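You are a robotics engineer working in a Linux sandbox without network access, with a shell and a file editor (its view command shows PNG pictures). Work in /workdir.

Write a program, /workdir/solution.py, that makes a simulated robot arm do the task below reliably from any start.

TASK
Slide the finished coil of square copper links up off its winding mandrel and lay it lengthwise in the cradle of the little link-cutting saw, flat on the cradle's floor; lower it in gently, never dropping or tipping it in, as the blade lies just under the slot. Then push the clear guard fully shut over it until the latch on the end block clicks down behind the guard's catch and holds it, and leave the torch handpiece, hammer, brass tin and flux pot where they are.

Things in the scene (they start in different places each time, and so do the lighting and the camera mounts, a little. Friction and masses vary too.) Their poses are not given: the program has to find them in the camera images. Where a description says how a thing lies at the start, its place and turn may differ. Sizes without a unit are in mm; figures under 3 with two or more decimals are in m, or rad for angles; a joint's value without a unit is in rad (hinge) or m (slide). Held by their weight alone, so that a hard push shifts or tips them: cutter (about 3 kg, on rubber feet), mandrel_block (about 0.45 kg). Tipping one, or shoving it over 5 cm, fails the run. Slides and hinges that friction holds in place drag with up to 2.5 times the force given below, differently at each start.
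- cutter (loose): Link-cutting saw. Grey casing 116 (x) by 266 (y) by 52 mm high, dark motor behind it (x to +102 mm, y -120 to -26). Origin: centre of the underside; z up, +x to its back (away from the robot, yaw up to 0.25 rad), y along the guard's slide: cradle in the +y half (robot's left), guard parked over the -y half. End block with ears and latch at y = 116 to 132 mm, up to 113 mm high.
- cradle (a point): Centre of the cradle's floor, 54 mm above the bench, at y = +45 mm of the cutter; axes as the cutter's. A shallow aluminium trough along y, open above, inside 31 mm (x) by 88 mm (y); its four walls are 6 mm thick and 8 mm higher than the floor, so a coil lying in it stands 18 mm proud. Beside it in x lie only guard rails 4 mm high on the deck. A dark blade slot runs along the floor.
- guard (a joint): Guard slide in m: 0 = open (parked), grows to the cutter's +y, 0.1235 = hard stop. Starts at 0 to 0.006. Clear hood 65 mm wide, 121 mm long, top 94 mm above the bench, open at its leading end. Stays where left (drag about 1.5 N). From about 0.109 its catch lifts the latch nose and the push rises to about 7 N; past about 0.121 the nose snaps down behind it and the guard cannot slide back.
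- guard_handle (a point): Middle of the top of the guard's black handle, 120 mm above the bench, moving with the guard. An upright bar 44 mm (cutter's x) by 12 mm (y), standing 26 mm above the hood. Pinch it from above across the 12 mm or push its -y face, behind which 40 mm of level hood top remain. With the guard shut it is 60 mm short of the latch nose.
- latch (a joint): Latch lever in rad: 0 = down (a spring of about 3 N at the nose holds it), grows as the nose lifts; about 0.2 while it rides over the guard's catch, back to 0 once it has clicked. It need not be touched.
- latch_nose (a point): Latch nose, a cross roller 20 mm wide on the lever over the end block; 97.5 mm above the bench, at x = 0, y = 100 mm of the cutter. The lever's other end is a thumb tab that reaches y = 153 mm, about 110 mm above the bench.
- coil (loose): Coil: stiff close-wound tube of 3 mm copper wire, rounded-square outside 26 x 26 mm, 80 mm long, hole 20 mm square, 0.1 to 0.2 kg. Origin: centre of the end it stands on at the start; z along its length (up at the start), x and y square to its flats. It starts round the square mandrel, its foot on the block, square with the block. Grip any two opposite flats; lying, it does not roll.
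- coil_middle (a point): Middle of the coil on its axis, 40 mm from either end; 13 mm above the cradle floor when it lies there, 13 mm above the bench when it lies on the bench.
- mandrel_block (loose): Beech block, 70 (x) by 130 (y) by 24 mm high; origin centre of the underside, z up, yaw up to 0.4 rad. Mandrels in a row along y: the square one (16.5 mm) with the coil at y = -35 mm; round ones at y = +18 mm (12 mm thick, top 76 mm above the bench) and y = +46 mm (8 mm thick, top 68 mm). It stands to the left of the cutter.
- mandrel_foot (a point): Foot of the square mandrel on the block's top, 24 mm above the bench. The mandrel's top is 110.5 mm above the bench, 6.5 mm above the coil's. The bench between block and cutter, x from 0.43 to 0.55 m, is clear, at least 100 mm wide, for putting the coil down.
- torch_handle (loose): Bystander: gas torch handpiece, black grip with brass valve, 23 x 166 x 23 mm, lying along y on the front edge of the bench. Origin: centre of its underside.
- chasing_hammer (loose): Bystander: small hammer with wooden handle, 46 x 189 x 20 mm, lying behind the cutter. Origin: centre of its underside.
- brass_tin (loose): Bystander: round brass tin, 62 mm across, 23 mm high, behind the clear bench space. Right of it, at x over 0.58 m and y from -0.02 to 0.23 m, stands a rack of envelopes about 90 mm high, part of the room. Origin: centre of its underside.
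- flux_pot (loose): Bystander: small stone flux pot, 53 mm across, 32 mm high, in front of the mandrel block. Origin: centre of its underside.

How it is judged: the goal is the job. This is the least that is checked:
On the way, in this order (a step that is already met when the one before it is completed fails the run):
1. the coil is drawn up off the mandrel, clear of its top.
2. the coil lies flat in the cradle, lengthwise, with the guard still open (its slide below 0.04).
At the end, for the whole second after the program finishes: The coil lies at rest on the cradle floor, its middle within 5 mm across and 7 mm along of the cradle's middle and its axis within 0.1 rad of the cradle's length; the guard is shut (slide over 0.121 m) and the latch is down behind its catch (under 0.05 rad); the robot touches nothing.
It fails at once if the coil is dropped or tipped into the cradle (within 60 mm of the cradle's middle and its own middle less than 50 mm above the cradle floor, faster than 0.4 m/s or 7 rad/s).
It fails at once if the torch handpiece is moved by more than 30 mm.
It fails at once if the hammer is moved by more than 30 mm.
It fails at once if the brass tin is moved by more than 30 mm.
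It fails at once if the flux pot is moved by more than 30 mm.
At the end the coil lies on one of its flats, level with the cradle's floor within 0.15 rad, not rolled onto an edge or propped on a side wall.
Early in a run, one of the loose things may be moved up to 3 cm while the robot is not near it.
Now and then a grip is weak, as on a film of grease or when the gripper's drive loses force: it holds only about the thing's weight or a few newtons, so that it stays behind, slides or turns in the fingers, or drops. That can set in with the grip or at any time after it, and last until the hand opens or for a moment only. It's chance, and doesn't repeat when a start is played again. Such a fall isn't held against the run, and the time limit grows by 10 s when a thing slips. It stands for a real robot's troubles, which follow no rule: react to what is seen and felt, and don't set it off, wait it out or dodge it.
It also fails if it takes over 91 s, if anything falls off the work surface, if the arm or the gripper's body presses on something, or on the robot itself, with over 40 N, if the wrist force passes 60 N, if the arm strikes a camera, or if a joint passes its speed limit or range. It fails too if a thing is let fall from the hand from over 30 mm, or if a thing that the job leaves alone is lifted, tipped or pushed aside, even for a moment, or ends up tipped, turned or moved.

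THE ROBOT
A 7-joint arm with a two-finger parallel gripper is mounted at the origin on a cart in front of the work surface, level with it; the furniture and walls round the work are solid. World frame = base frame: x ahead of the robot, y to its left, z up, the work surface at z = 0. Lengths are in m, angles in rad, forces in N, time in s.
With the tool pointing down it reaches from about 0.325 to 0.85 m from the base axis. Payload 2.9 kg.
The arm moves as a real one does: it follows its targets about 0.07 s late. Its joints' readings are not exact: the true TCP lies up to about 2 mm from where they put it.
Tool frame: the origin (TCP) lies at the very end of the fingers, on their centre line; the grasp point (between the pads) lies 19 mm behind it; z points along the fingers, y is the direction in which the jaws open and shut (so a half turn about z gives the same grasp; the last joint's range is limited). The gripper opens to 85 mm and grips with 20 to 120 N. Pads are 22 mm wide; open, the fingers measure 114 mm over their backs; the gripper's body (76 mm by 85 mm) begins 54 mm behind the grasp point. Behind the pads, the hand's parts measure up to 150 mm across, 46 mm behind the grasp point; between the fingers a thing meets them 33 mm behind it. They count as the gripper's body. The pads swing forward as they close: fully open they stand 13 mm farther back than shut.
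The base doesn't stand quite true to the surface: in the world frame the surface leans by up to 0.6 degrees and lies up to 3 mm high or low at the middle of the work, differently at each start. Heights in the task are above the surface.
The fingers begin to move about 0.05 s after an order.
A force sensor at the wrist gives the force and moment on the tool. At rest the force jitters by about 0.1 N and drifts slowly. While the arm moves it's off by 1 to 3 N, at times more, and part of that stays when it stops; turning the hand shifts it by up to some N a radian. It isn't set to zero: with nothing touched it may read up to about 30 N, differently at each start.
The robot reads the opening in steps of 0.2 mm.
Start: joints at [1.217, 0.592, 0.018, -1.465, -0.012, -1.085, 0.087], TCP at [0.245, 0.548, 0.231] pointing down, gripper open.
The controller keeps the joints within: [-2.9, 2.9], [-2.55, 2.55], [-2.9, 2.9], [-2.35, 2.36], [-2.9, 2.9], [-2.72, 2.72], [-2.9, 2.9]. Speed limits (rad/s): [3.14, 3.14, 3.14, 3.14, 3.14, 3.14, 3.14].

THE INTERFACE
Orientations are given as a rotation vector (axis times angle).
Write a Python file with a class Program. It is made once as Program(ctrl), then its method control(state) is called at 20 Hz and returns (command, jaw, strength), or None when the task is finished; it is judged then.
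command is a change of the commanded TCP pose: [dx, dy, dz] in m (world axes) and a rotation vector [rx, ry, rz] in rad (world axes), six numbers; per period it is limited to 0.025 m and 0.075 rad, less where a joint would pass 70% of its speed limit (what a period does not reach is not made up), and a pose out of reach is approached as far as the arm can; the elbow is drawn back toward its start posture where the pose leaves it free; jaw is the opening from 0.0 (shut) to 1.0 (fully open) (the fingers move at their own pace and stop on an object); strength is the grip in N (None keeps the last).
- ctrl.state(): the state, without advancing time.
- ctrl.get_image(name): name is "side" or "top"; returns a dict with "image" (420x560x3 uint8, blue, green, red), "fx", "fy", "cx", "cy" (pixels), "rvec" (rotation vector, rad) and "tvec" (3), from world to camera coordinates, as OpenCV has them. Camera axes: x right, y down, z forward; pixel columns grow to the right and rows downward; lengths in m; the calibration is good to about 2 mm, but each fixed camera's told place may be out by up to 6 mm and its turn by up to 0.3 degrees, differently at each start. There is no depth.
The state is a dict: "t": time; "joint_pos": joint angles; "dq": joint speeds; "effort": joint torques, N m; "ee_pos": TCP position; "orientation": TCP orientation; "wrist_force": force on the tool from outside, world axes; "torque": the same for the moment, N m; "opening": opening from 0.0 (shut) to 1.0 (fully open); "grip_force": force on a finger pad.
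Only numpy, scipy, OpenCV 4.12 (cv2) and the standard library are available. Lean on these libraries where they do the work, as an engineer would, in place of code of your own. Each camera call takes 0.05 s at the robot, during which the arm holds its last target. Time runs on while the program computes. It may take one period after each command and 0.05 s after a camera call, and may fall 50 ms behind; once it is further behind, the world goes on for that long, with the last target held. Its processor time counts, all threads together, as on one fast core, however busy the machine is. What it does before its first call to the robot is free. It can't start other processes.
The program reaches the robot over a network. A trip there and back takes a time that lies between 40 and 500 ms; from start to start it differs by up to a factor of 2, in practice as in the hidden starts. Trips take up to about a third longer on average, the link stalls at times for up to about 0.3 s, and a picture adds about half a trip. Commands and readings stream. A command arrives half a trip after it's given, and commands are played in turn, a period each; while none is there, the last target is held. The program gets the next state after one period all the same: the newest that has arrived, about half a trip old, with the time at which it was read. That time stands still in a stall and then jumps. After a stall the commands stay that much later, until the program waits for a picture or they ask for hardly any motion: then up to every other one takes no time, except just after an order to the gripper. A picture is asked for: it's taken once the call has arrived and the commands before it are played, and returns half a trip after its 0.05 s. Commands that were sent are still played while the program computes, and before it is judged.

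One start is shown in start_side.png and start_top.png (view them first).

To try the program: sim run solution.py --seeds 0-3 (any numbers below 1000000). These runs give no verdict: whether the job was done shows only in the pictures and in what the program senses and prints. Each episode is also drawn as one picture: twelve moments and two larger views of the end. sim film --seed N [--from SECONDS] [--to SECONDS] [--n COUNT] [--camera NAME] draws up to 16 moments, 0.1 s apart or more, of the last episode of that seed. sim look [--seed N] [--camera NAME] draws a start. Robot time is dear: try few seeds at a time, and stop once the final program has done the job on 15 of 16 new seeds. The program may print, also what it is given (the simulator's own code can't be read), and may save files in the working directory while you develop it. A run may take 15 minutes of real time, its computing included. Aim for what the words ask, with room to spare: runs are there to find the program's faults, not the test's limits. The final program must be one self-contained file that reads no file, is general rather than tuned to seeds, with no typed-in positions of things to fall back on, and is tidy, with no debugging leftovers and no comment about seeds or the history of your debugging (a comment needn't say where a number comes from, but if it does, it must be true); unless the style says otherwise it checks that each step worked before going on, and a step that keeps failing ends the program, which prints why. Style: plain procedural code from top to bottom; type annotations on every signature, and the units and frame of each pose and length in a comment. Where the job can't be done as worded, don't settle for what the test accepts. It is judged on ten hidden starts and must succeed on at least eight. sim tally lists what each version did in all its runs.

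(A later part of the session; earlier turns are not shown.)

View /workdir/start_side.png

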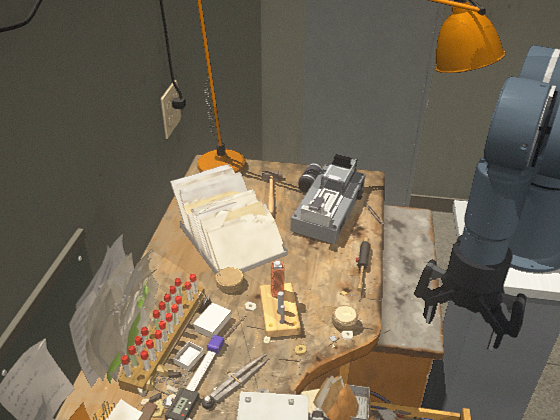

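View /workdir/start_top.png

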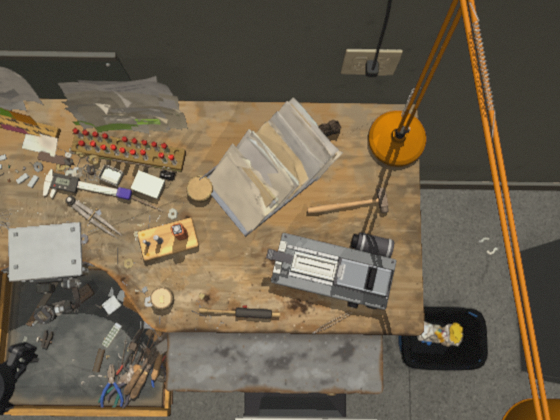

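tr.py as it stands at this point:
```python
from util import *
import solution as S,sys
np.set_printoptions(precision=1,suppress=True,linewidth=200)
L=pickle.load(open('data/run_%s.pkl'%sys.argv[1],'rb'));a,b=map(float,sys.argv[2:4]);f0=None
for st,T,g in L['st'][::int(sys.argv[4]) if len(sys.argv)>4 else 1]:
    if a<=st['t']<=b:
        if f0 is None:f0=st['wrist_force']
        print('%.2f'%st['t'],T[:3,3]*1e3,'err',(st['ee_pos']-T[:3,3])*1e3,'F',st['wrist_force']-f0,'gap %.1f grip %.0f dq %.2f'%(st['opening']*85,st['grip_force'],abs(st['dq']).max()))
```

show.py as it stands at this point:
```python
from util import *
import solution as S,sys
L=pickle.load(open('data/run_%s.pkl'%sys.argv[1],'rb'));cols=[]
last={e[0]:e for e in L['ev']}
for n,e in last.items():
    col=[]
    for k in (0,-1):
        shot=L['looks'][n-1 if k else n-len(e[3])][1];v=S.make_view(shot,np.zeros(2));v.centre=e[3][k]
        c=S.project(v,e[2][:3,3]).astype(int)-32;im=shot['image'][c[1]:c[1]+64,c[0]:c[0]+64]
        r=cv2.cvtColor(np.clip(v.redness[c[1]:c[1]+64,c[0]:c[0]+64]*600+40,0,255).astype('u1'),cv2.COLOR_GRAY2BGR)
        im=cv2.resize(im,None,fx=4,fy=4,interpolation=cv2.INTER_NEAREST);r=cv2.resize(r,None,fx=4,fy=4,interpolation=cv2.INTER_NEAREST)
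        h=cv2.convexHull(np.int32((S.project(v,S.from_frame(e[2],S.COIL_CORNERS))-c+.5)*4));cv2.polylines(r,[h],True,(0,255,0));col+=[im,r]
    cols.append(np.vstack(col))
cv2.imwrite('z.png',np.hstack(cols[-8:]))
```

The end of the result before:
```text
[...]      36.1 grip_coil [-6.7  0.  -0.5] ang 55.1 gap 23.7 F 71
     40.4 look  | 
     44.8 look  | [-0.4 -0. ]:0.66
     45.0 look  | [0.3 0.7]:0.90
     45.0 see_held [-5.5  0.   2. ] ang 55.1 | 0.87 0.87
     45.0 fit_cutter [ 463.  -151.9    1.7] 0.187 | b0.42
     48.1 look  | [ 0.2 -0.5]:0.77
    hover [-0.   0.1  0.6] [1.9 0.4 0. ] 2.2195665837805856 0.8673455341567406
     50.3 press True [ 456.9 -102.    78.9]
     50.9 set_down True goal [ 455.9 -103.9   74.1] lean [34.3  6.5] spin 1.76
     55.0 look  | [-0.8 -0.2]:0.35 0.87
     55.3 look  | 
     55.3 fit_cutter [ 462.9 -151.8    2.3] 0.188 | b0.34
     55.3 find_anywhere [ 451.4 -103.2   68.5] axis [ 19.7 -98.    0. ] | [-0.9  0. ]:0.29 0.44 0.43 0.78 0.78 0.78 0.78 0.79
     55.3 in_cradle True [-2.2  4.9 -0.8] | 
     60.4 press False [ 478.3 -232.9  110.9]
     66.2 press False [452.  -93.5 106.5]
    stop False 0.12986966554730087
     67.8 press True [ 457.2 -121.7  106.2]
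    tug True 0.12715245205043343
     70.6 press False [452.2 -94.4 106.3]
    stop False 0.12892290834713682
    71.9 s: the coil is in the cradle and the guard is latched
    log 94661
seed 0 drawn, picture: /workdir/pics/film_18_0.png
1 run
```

```bash
cd /workdir; python3 tr.py 94661 48.2 51.2 2; python3 tr.py 94661 59 71 2; python3 show.py 94661
```

View /workdir/z.png

View /workdir/pics/film_18_0.png

```text
48.23 [ 454.3 -104.3   99.8] err [-0.2  0.   3.8] F [0. 0. 0.] gap 23.7 grip 71 dq 0.00
48.33 [ 454.7 -104.2   94.7] err [-0.5 -0.   9. ] F [ 0.2 -0.   0.2] gap 23.7 grip 71 dq 0.00
48.44 [ 455.2 -104.1   88.9] err [-1.  -0.1 14.8] F [0.2 0.2 0.4] gap 23.7 grip 71 dq 0.02
48.53 [ 455.6 -104.    83.7] err [-2.3  0.7 17.7] F [-0.8  0.   1.2] gap 23.7 grip 71 dq 0.11
48.64 [ 455.9 -104.    80.5] err [-1.2  1.2 12.4] F [ 1.3 -0.8 -0. ] gap 23.7 grip 71 dq 0.15
48.73 [ 455.9 -103.9   80.1] err [-1.1  1.8  6. ] F [ 0.6 -0.2 -0.5] gap 23.7 grip 71 dq 0.12
48.84 [ 455.9 -103.9   80.1] err [-1.   2.3  1. ] F [ 0.3 -0.4  5.3] gap 23.7 grip 71 dq 0.04
48.93 [ 455.9 -103.9   80.1] err [-0.7  2.2  0.4] F [-1.4  0.4  7.2] gap 23.7 grip 71 dq 0.01
49.03 [ 455.9 -103.9   80.1] err [-0.2  2.1  0.5] F [-0.7  0.5  7.2] gap 23.7 grip 71 dq 0.00
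49.14 [ 455.9 -103.9   80.1] err [-0.1  2.1  0.5] F [-1.3  0.7  7.2] gap 23.7 grip 71 dq 0.00
49.24 [ 455.9 -103.9   80.1] err [-0.1  2.1  0.4] F [-0.9  0.4  7.3] gap 23.7 grip 71 dq 0.00
49.34 [ 455.9 -103.9   80.1] err [-0.1  2.1  0.5] F [-1.2  0.2  7.3] gap 23.7 grip 71 dq 0.00
49.44 [ 455.9 -103.9   80.1] err [-0.1  2.2  0.5] F [-1.1  0.   7.4] gap 23.7 grip 71 dq 0.00
49.53 [ 455.9 -103.9   80.1] err [-0.1  2.2  0.5] F [-1.3 -0.1  7.3] gap 23.7 grip 71 dq 0.00
49.64 [ 455.9 -103.9   79.7] err [-0.   2.2  0.8] F [-1.3 -0.   7. ] gap 23.7 grip 71 dq 0.00
49.73 [ 455.9 -103.9   79. ] err [-0.1  2.1  1.5] F [-0.6  0.6  7.7] gap 23.7 grip 71 dq 0.00
49.83 [ 455.9 -103.9   78.3] err [-0.1  2.1  2.2] F [-0.7  0.3  7.5] gap 23.7 grip 71 dq 0.00
49.93 [ 455.9 -103.9   77.6] err [-0.   2.1  2.9] F [-0.9  0.1  7.5] gap 23.7 grip 71 dq 0.00
50.03 [ 455.9 -103.9   76.9] err [0.5 2.  3.2] F [-1.2  0.9  8.4] gap 23.7 grip 71 dq 0.01
50.14 [ 455.9 -103.9   76.3] err [0.7 1.9 3.8] F [-1.6  0.9  9.2] gap 23.7 grip 71 dq 0.03
50.24 [ 455.9 -103.9   79.2] err [0.9 2.  0. ] F [-0.6 -0.3 12.5] gap 23.7 grip 72 dq 0.01
50.33 [ 455.9 -103.9   79.2] err [ 1.1  2.1 -0.5] F [ 0.2 -0.9 14.6] gap 23.7 grip 72 dq 0.01
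50.44 [ 455.9 -103.9   79.2] err [ 1.2  2.2 -0.8] F [ 0.8 -0.7 15. ] gap 23.7 grip 72 dq 0.00
50.53 [ 455.9 -103.9   79.2] err [ 1.2  2.1 -0.7] F [ 0.4 -0.8 14.9] gap 23.7 grip 72 dq 0.00
50.63 [ 455.9 -103.9   79.2] err [ 1.2  2.1 -0.7] F [ 0.4 -0.9 14.9] gap 23.7 grip 72 dq 0.00
50.73 [ 455.9 -103.9   79.2] err [ 1.1  2.1 -1.6] F [0.8 0.9 1.2] gap 34.4 grip 0 dq 0.01
50.73 [ 455.9 -103.9   79.2] err [ 1.1  2.1 -1.6] F [0.8 0.9 1.2] gap 34.4 grip 0 dq 0.01
50.93 [ 455.9 -103.9   82.3] err [ 0.5  1.1 -4.9] F [0.2 0.5 1.1] gap 46.0 grip 0 dq 0.01
51.03 [ 455.9 -103.9   89.8] err [  0.5   0.9 -12.2] F [0.4 0.3 1.6] gap 46.0 grip 0 dq 0.01
51.13 [ 455.9 -103.9   98.7] err [  0.4   0.8 -21.2] F [0.2 0.1 1.3] gap 46.0 grip 0 dq 0.00
59.07 [ 478.3 -232.9  133.3] err [ 5.5 -0.3  3.6] F [0. 0. 0.] gap 38.0 grip 0 dq 0.09
59.16 [ 478.3 -232.9  133.3] err [ 1.9 -0.  -0.6] F [-0.9 -0.4 -0.5] gap 38.0 grip 0 dq 0.05
59.26 [ 478.3 -232.9  133.3] err [ 0.7 -0.4 -0.7] F [-0.5 -0.3  0.3] gap 38.0 grip 0 dq 0.03
59.36 [ 478.3 -232.9  133.3] err [-0.1 -0.2 -1.5] F [-0.7 -0.  -0.2] gap 38.0 grip 0 dq 0.02
59.46 [ 478.3 -232.9  130.3] err [-0.7 -0.1  1. ] F [-0.6 -0.1 -0.3] gap 38.0 grip 0 dq 0.02
59.56 [ 478.3 -232.9  127.3] err [-1.2 -0.   3.7] F [-1.1 -0.1 -0.1] gap 38.0 grip 0 dq 0.02
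59.67 [ 478.3 -232.9  124.3] err [ 0.2 -0.1  5.9] F [-0.6  0.1  0.2] gap 38.0 grip 0 dq 0.07
59.76 [ 478.3 -232.9  121.3] err [0.8 0.  8. ] F [-0.5 -0.2 -0.2] gap 38.0 grip 0 dq 0.07
59.87 [ 478.3 -232.9  118.8] err [ 1.8 -0.1  9.5] F [-0.5 -0.1  0.3] gap 38.0 grip 0 dq 0.07
59.96 [ 478.3 -232.9  116.2] err [ 1.8 -0.1  9. ] F [-0.6 -0.7 -0. ] gap 38.0 grip 0 dq 0.08
60.06 [ 478.3 -232.9  113.2] err [0.8 0.1 7.5] F [-0.7 -0.2 -0.9] gap 38.0 grip 0 dq 0.07
60.16 [ 478.3 -232.9  110.3] err [0.2 0.1 7.2] F [-0.2 -0.2 -0.3] gap 38.0 grip 0 dq 0.06
60.27 [ 478.3 -232.9  110.3] err [ 0.2 -0.   3.8] F [-0.5  0.3  0.1] gap 38.0 grip 0 dq 0.07
60.37 [ 478.2 -232.7  110.3] err [ 0.1 -0.2  0.7] F [-0.7  0.  -0.3] gap 38.0 grip 0 dq 0.06
60.46 [ 478.  -231.3  110.2] err [-0.3 -1.4 -0.9] F [-1.   0.  -0.5] gap 38.0 grip 0 dq 0.01
60.56 [ 477.5 -228.8  110.1] err [ 0.5 -4.2 -0.4] F [-0.6 -0.5 -0.1] gap 38.0 grip 0 dq 0.01
60.66 [ 476.8 -225.1  110. ] err [ 1.6 -7.1 -1. ] F [-0.7 -0.6 -0. ] gap 38.0 grip 0 dq 0.04
60.76 [ 475.9 -220.4  109.8] err [ 2.1 -9.9 -2.4] F [-0.9 -0.3 -0.2] gap 38.0 grip 0 dq 0.06
60.87 [ 474.9 -215.   109.6] err [  3.2 -12.4  -3.4] F [ 0.1 -0.4 -0.6] gap 38.0 grip 0 dq 0.08
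60.96 [ 473.7 -208.8  109.4] err [  3.2 -14.6  -1.8] F [ 1.  -2.8 -0.7] gap 38.0 grip 1 dq 0.10
61.06 [ 472.4 -202.   109.1] err [  3.4 -15.8  -0.1] F [-1.2 -3.  -1.8] gap 38.0 grip 1 dq 0.11
61.16 [ 471.1 -194.9  108.9] err [  3.6 -16.6   0.6] F [-0.5 -2.3 -1.4] gap 38.0 grip 1 dq 0.12
61.26 [ 469.6 -187.4  108.6] err [  3.7 -17.3   1. ] F [-1.1 -2.7  1.5] gap 38.0 grip 1 dq 0.13
61.36 [ 468.2 -179.8  108.3] err [  3.8 -17.9   1.2] F [-0.5 -2.1  3. ] gap 38.0 grip 1 dq 0.14
61.46 [ 466.7 -172.1  108.1] err [  3.9 -17.8   1.1] F [-1.  -2.9  3.3] gap 38.0 grip 1 dq 0.14
61.56 [ 465.3 -164.5  107.8] err [  3.7 -17.6   0.9] F [ 0.  -2.8  2.4] gap 38.0 grip 1 dq 0.15
61.66 [ 463.9 -157.2  107.5] err [  3.5 -17.2   0.8] F [-0.5 -2.5  2.4] gap 38.0 grip 1 dq 0.14
61.71 [ 462.6 -150.2  107.3] err [  4.1 -20.3   0.9] F [ 0.1 -2.4  2.4] gap 38.0 grip 1 dq 0.14
61.86 [ 461.3 -143.8  107. ] err [  3.3 -16.8   1. ] F [-0.  -1.3  1.7] gap 38.0 grip 1 dq 0.05
61.97 [ 460.2 -137.9  106.8] err [  3.5 -18.5   0.8] F [ 0.4 -2.4  2.7] gap 38.0 grip 1 dq 0.12
62.07 [ 459.3 -132.9  106.6] err [  2.8 -15.8   0.3] F [-0.6 -2.1  2. ] gap 38.0 grip 1 dq 0.13
62.16 [ 458.5 -128.7  106.5] err [  2.5 -14.2   0.4] F [-0.2 -2.6  2.6] gap 38.0 grip 1 dq 0.10
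62.26 [ 457.9 -125.5  106.4] err [  2.1 -11.7   0.6] F [-0.4 -2.2  2.4] gap 38.0 grip 1 dq 0.09
62.37 [ 457.5 -123.5  106.3] err [ 1.5 -8.3  0.4] F [-0.2 -2.   2.5] gap 38.0 grip 1 dq 0.08
62.47 [ 457.4 -122.8  106.3] err [ 0.9 -5.   0.2] F [-0.4 -1.9  2.3] gap 38.0 grip 1 dq 0.06
62.56 [ 457.4 -122.8  106.3] err [ 0.4 -2.3  0.1] F [-0.4 -2.4  1.9] gap 38.0 grip 1 dq 0.04
62.66 [ 457.4 -122.8  106.3] err [-0.  -0.5  0. ] F [-0.4 -2.1  2. ] gap 38.0 grip 1 dq 0.02
62.77 [ 457.3 -122.4  106.3] err [ 0.1 -0.5  0. ] F [-0.5 -2.   2. ] gap 38.0 grip 1 dq 0.00
62.86 [ 457.1 -121.4  106.3] err [ 0.2 -1.5  0. ] F [-0.6 -2.   1.7] gap 38.0 grip 1 dq 0.00
62.97 [ 456.9 -120.4  106.3] err [ 0.4 -2.4  0. ] F [-0.5 -1.9  1.7] gap 38.0 grip 1 dq 0.00
63.06 [ 456.7 -119.4  106.3] err [ 0.5 -3.4 -0. ] F [ 0.2 -2.   2.1] gap 38.0 grip 1 dq 0.01
63.16 [ 456.5 -118.4  106.3] err [-0.5 -4.  -0.5] F [ 1.2 -1.6  1.1] gap 38.0 grip 1 dq 0.05
63.27 [ 456.3 -117.4  106.3] err [-0.9 -4.3 -0.5] F [ 1.4 -2.1 -1.7] gap 38.0 grip 1 dq 0.04
63.37 [ 456.1 -116.5  106.3] err [-1.1 -3.1 -0.3] F [ 0.  -2.1 -1.8] gap 38.0 grip 1 dq 0.04
63.47 [ 456.  -115.5  106.3] err [-1.1 -2.1 -0.2] F [-1.1 -1.5 -1.4] gap 38.0 grip 1 dq 0.04
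63.56 [ 455.8 -114.5  106.3] err [-1.1 -1.6 -0.2] F [-1.6 -2.3 -0.3] gap 38.0 grip 1 dq 0.03
63.66 [ 455.6 -113.5  106.3] err [-1.  -1.2 -0.2] F [-1.3 -3.6 -0.3] gap 38.0 grip 2 dq 0.03
63.77 [ 455.4 -112.5  106.3] err [-0.6 -1.2 -0.2] F [ 0.3 -5.9 -2.1] gap 38.0 grip 3 dq 0.02
63.86 [ 455.2 -111.5  106.3] err [-0.7 -1.1 -0.2] F [ 0.3 -6.1 -1.9] gap 38.0 grip 3 dq 0.02
63.97 [ 455.  -110.6  106.3] err [-0.7 -0.6 -0.1] F [ 0.3 -6.2 -0.7] gap 38.0 grip 3 dq 0.02
64.07 [ 454.8 -109.6  106.3] err [-0.7 -0.5 -0.1] F [ 0.4 -6.6 -1. ] gap 38.0 grip 3 dq 0.02
64.16 [ 454.7 -108.6  106.3] err [-0.6 -0.7 -0.2] F [-0.3 -6.6  0.5] gap 38.0 grip 3 dq 0.03
64.27 [ 454.5 -107.6  106.3] err [-0.  -0.6 -0.1] F [-0.  -6.8  0.2] gap 38.0 grip 3 dq 0.02
64.37 [ 454.3 -106.6  106.3] err [-0.1 -0.8 -0.1] F [ 0.5 -7.1 -1.8] gap 38.0 grip 3 dq 0.02
64.47 [ 454.1 -105.7  106.3] err [-0.5 -0.6 -0.2] F [-0.3 -5.6 -0.2] gap 38.0 grip 3 dq 0.03
64.56 [ 453.9 -104.7  106.3] err [-1.1  0.2 -0.4] F [-1.4  0.   0.5] gap 38.0 grip 0 dq 0.03
64.67 [ 453.7 -103.7  106.3] err [-0.   0.1 -0.4] F [-0.8 -0.2  0.1] gap 38.0 grip 0 dq 0.04
64.77 [ 453.5 -102.7  106.3] err [ 0.1 -0.9 -0.2] F [-0.9  0.   0.1] gap 38.0 grip 0 dq 0.02
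64.87 [ 453.3 -101.7  106.3] err [ 0.2 -1.5 -0.1] F [-0.8 -0.2  0.1] gap 38.0 grip 0 dq 0.02
64.96 [ 453.2 -100.7  106.3] err [ 0.4 -2.1 -0. ] F [-0.2 -1.9 -1.4] gap 38.0 grip 1 dq 0.02
65.07 [453.  -99.8 106.3] err [ 0.5 -2.5  0. ] F [ 0.5 -3.5 -2.6] gap 38.0 grip 2 dq 0.02
65.17 [452.8 -98.8 106.3] err [ 0.9 -3.1  0.1] F [ 1.5 -6.  -4.5] gap 38.0 grip 3 dq 0.02
65.27 [452.6 -97.8 106.3] err [ 1.3 -3.7  0.2] F [ 2.7 -8.2 -6.5] gap 38.0 grip 4 dq 0.03
65.36 [452.4 -96.8 106.3] err [ 1.2 -3.9  0.2] F [ 2.5 -8.1 -5.3] gap 38.0 grip 4 dq 0.03
65.47 [452.2 -95.8 106.3] err [ 1.1 -3.6  0.2] F [ 2.4 -7.9 -5.3] gap 38.0 grip 4 dq 0.02
65.56 [452.  -94.8 106.3] err [ 1.2 -3.8  0.2] F [ 2.3 -8.3 -5.3] gap 38.0 grip 4 dq 0.02
65.57 [451.9 -94.2 106.3] err [ 1.3 -4.3  0.2] F [ 2.2 -8.3 -5.1] gap 38.0 grip 4 dq 0.02
65.77 [451.8 -93.7 106.3] err [ 0.9 -2.9  0.2] F [ 1.9 -8.1 -4.8] gap 38.0 grip 4 dq 0.01
65.86 [451.6 -92.7 106.3] err [ 1.  -3.8  0.2] F [ 1.8 -8.  -4.6] gap 38.0 grip 4 dq 0.01
65.97 [451.6 -92.6 106.3] err [ 1.  -3.2  0.2] F [ 2.3 -8.2 -4.5] gap 38.0 grip 4 dq 0.02
66.06 [451.6 -92.6 106.3] err [ 0.7 -2.5  0.2] F [ 2.5 -9.  -4.7] gap 38.0 grip 4 dq 0.02
66.17 [451.6 -92.6 106.3] err [ 0.5 -1.2  0.2] F [ 2.  -8.2 -3.9] gap 38.0 grip 4 dq 0.02
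66.27 [451.9 -94.  106.3] err [0.1 0.5 0.2] F [ 1.7 -8.  -4. ] gap 38.0 grip 4 dq 0.00
66.37 [452.5 -97.5 106.3] err [-0.6  4.   0.2] F [ 2.  -7.8 -4.2] gap 38.0 grip 4 dq 0.00
66.47 [ 453.5 -102.4  106.3] err [-1.5  8.9  0.2] F [ 1.8 -7.8 -3.8] gap 38.0 grip 4 dq 0.00
66.56 [ 454.5 -107.9  106.3] err [-2.6 14.4  0.2] F [ 1.9 -7.9 -3.7] gap 38.0 grip 4 dq 0.06
66.66 [ 455.5 -113.2  106.3] err [-4.7 17.9  0.1] F [-1.   0.3  0.3] gap 38.0 grip 0 dq 0.11
66.77 [ 456.3 -117.5  106.3] err [-5.4 15.5  0.5] F [-2.   0.2 -0.3] gap 38.0 grip 0 dq 0.16
66.86 [ 456.8 -120.   106.3] err [-1.3 10.5  2.5] F [-0.9  0.1 -0.4] gap 38.0 grip 0 dq 0.16
66.97 [ 456.9 -120.4  106.3] err [0.7 4.5 3.6] F [-0.6 -0.1  0.3] gap 38.0 grip 0 dq 0.12
67.07 [ 456.9 -120.4  106.3] err [0.6 1.  2. ] F [-0.4 -0.5 -0.1] gap 38.0 grip 0 dq 0.08
67.16 [ 456.9 -120.4  106.3] err [ 0.3 -0.1  0.7] F [-0.4  2.   1.4] gap 38.0 grip 1 dq 0.02
67.27 [ 457.  -120.9  106.3] err [0.1 0.5 0.1] F [-0.4  0.8  0.8] gap 38.0 grip 0 dq 0.01
67.36 [ 457.2 -121.9  106.3] err [-0.2  1.4  0.2] F [-0.4  0.9  0.7] gap 38.0 grip 0 dq 0.00
67.46 [ 457.4 -122.8  106.3] err [-0.3  2.4  0.2] F [-0.2  0.8  0.4] gap 38.0 grip 0 dq 0.01
67.56 [ 457.5 -123.8  106.3] err [-0.5  3.3  0.1] F [-1.1  2.3  2. ] gap 38.0 grip 1 dq 0.02
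67.66 [ 457.7 -124.8  106.3] err [-0.6  3.5  0.1] F [-1.2  5.3  4.6] gap 38.0 grip 3 dq 0.02
67.76 [ 457.1 -121.6  106.3] err [0.1 0.  0. ] F [-2.   8.6  8. ] gap 38.0 grip 5 dq 0.02
67.87 [ 456.6 -118.9  106.3] err [ 0.6 -2.9 -0. ] F [-2.6 12.  10.4] gap 38.0 grip 6 dq 0.02
67.96 [ 455.6 -113.4  106.3] err [ 1.5 -8.7 -0.1] F [-3.4 13.5 11.6] gap 38.0 grip 7 dq 0.01
68.06 [ 454.7 -108.9  106.3] err [  2.4 -13.2  -0.1] F [-3.7  7.8  7.3] gap 38.0 grip 4 dq 0.06
68.17 [ 454.6 -108.1  106.3] err [  3.9 -11.9  -0.1] F [-0.6 -0.8  0.2] gap 38.0 grip 0 dq 0.11
68.27 [ 454.6 -108.1  106.3] err [ 1.5 -4.  -1.4] F [-1.5 -0.3 -0. ] gap 38.0 grip 0 dq 0.15
68.37 [ 454.6 -108.1  106.3] err [-1.   0.7 -2.9] F [-0.7  0.6 -0.5] gap 38.0 grip 0 dq 0.06
68.46 [ 454.6 -108.1  106.3] err [-1.4 -0.2 -2.8] F [-1.1 -0.3  0.1] gap 38.0 grip 0 dq 0.02
68.56 [ 454.6 -108.1  106.3] err [-1.  -0.8 -1.9] F [-0.6 -0.3  0. ] gap 38.0 grip 0 dq 0.03
68.67 [ 454.6 -108.1  106.3] err [-0.4 -0.4 -0.7] F [-0.7 -0.3  0.2] gap 38.0 grip 0 dq 0.02
68.76 [ 454.6 -108.1  106.3] err [-0.1 -0.2 -0.2] F [-0.7 -0.1  0. ] gap 38.0 grip 0 dq 0.01
68.87 [ 454.5 -107.6  106.3] err [ 0.  -0.6 -0. ] F [-1.   0.1 -0. ] gap 38.0 grip 0 dq 0.01
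68.96 [ 454.3 -106.6  106.3] err [ 0.2 -1.5 -0.1] F [-1.1  0.   0.1] gap 38.0 grip 0 dq 0.00
69.06 [ 454.1 -105.7  106.3] err [ 0.4 -2.4 -0.1] F [-1.   0.2 -0.1] gap 38.0 grip 0 dq 0.01
69.16 [ 453.9 -104.7  106.3] err [ 0.4 -2.7 -0.2] F [-0.8 -0.2 -0. ] gap 38.0 grip 0 dq 0.03
69.26 [ 453.7 -103.7  106.3] err [ 0.2 -2.5 -0.4] F [-1.1 -0.  -0. ] gap 38.0 grip 0 dq 0.02
69.36 [ 453.5 -102.7  106.3] err [ 0.3 -2.5 -0.1] F [-1.2 -0.  -0.2] gap 38.0 grip 0 dq 0.02
69.47 [ 453.3 -101.7  106.3] err [ 0.7 -2.5  0.4] F [-0.7  0.1 -0.1] gap 38.0 grip 0 dq 0.02
69.56 [ 453.2 -100.7  106.3] err [ 0.7 -2.5  0.3] F [-0.9 -0.2 -0.2] gap 38.0 grip 0 dq 0.03
69.67 [453.  -99.8 106.3] err [ 0.5 -2.5  0.1] F [-0.7 -0.1 -0.1] gap 38.0 grip 0 dq 0.03
69.77 [452.8 -98.8 106.3] err [ 0.4 -2.5  0. ] F [-0.6 -0.1 -0. ] gap 38.0 grip 0 dq 0.02
69.87 [452.6 -97.8 106.3] err [ 0.5 -2.5  0. ] F [-0.4 -0.3 -0. ] gap 38.0 grip 0 dq 0.02
69.97 [452.4 -96.8 106.3] err [ 0.4 -2.5  0. ] F [-0.7  0.   0.2] gap 38.0 grip 0 dq 0.02
70.06 [452.2 -95.8 106.3] err [ 0.5 -2.5  0. ] F [-0.5 -0.1 -0.1] gap 38.0 grip 0 dq 0.02
70.17 [452.  -94.8 106.3] err [ 0.5 -2.5  0. ] F [-0.5 -0.1  0.1] gap 38.0 grip 0 dq 0.02
70.27 [451.8 -93.9 106.3] err [ 0.4 -2.5  0. ] F [-0.7 -0.7  0.2] gap 38.0 grip 0 dq 0.02
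70.37 [451.8 -93.5 106.3] err [ 0.4 -1.9  0. ] F [-0.4 -1.4 -0.6] gap 38.0 grip 1 dq 0.02
70.46 [451.8 -93.5 106.3] err [ 0.3 -1.3  0. ] F [ 0.2 -1.7 -1.4] gap 38.0 grip 1 dq 0.02
70.56 [451.9 -94.4 106.3] err [ 0.3 -0.   0.1] F [ 1.5 -5.1 -4. ] gap 38.0 grip 3 dq 0.01
70.67 [452.9 -99.6 106.3] err [-0.7  5.2  0.1] F [ 1.5 -5.6 -4.3] gap 38.0 grip 3 dq 0.01
70.77 [ 454.3 -106.5  106.3] err [-2.  12.2  0.1] F [ 1.6 -5.5 -4.3] gap 38.0 grip 3 dq 0.00
70.86 [ 455.2 -111.7  106.3] err [-3.  17.3  0.1] F [ 1.5 -5.3 -4.1] gap 38.0 grip 3 dq 0.08
70.97 [ 455.4 -112.5  107.1] err [-4.6 13.5 -0.7] F [-1.4  0.6 -0.4] gap 38.0 grip 0 dq 0.18
```

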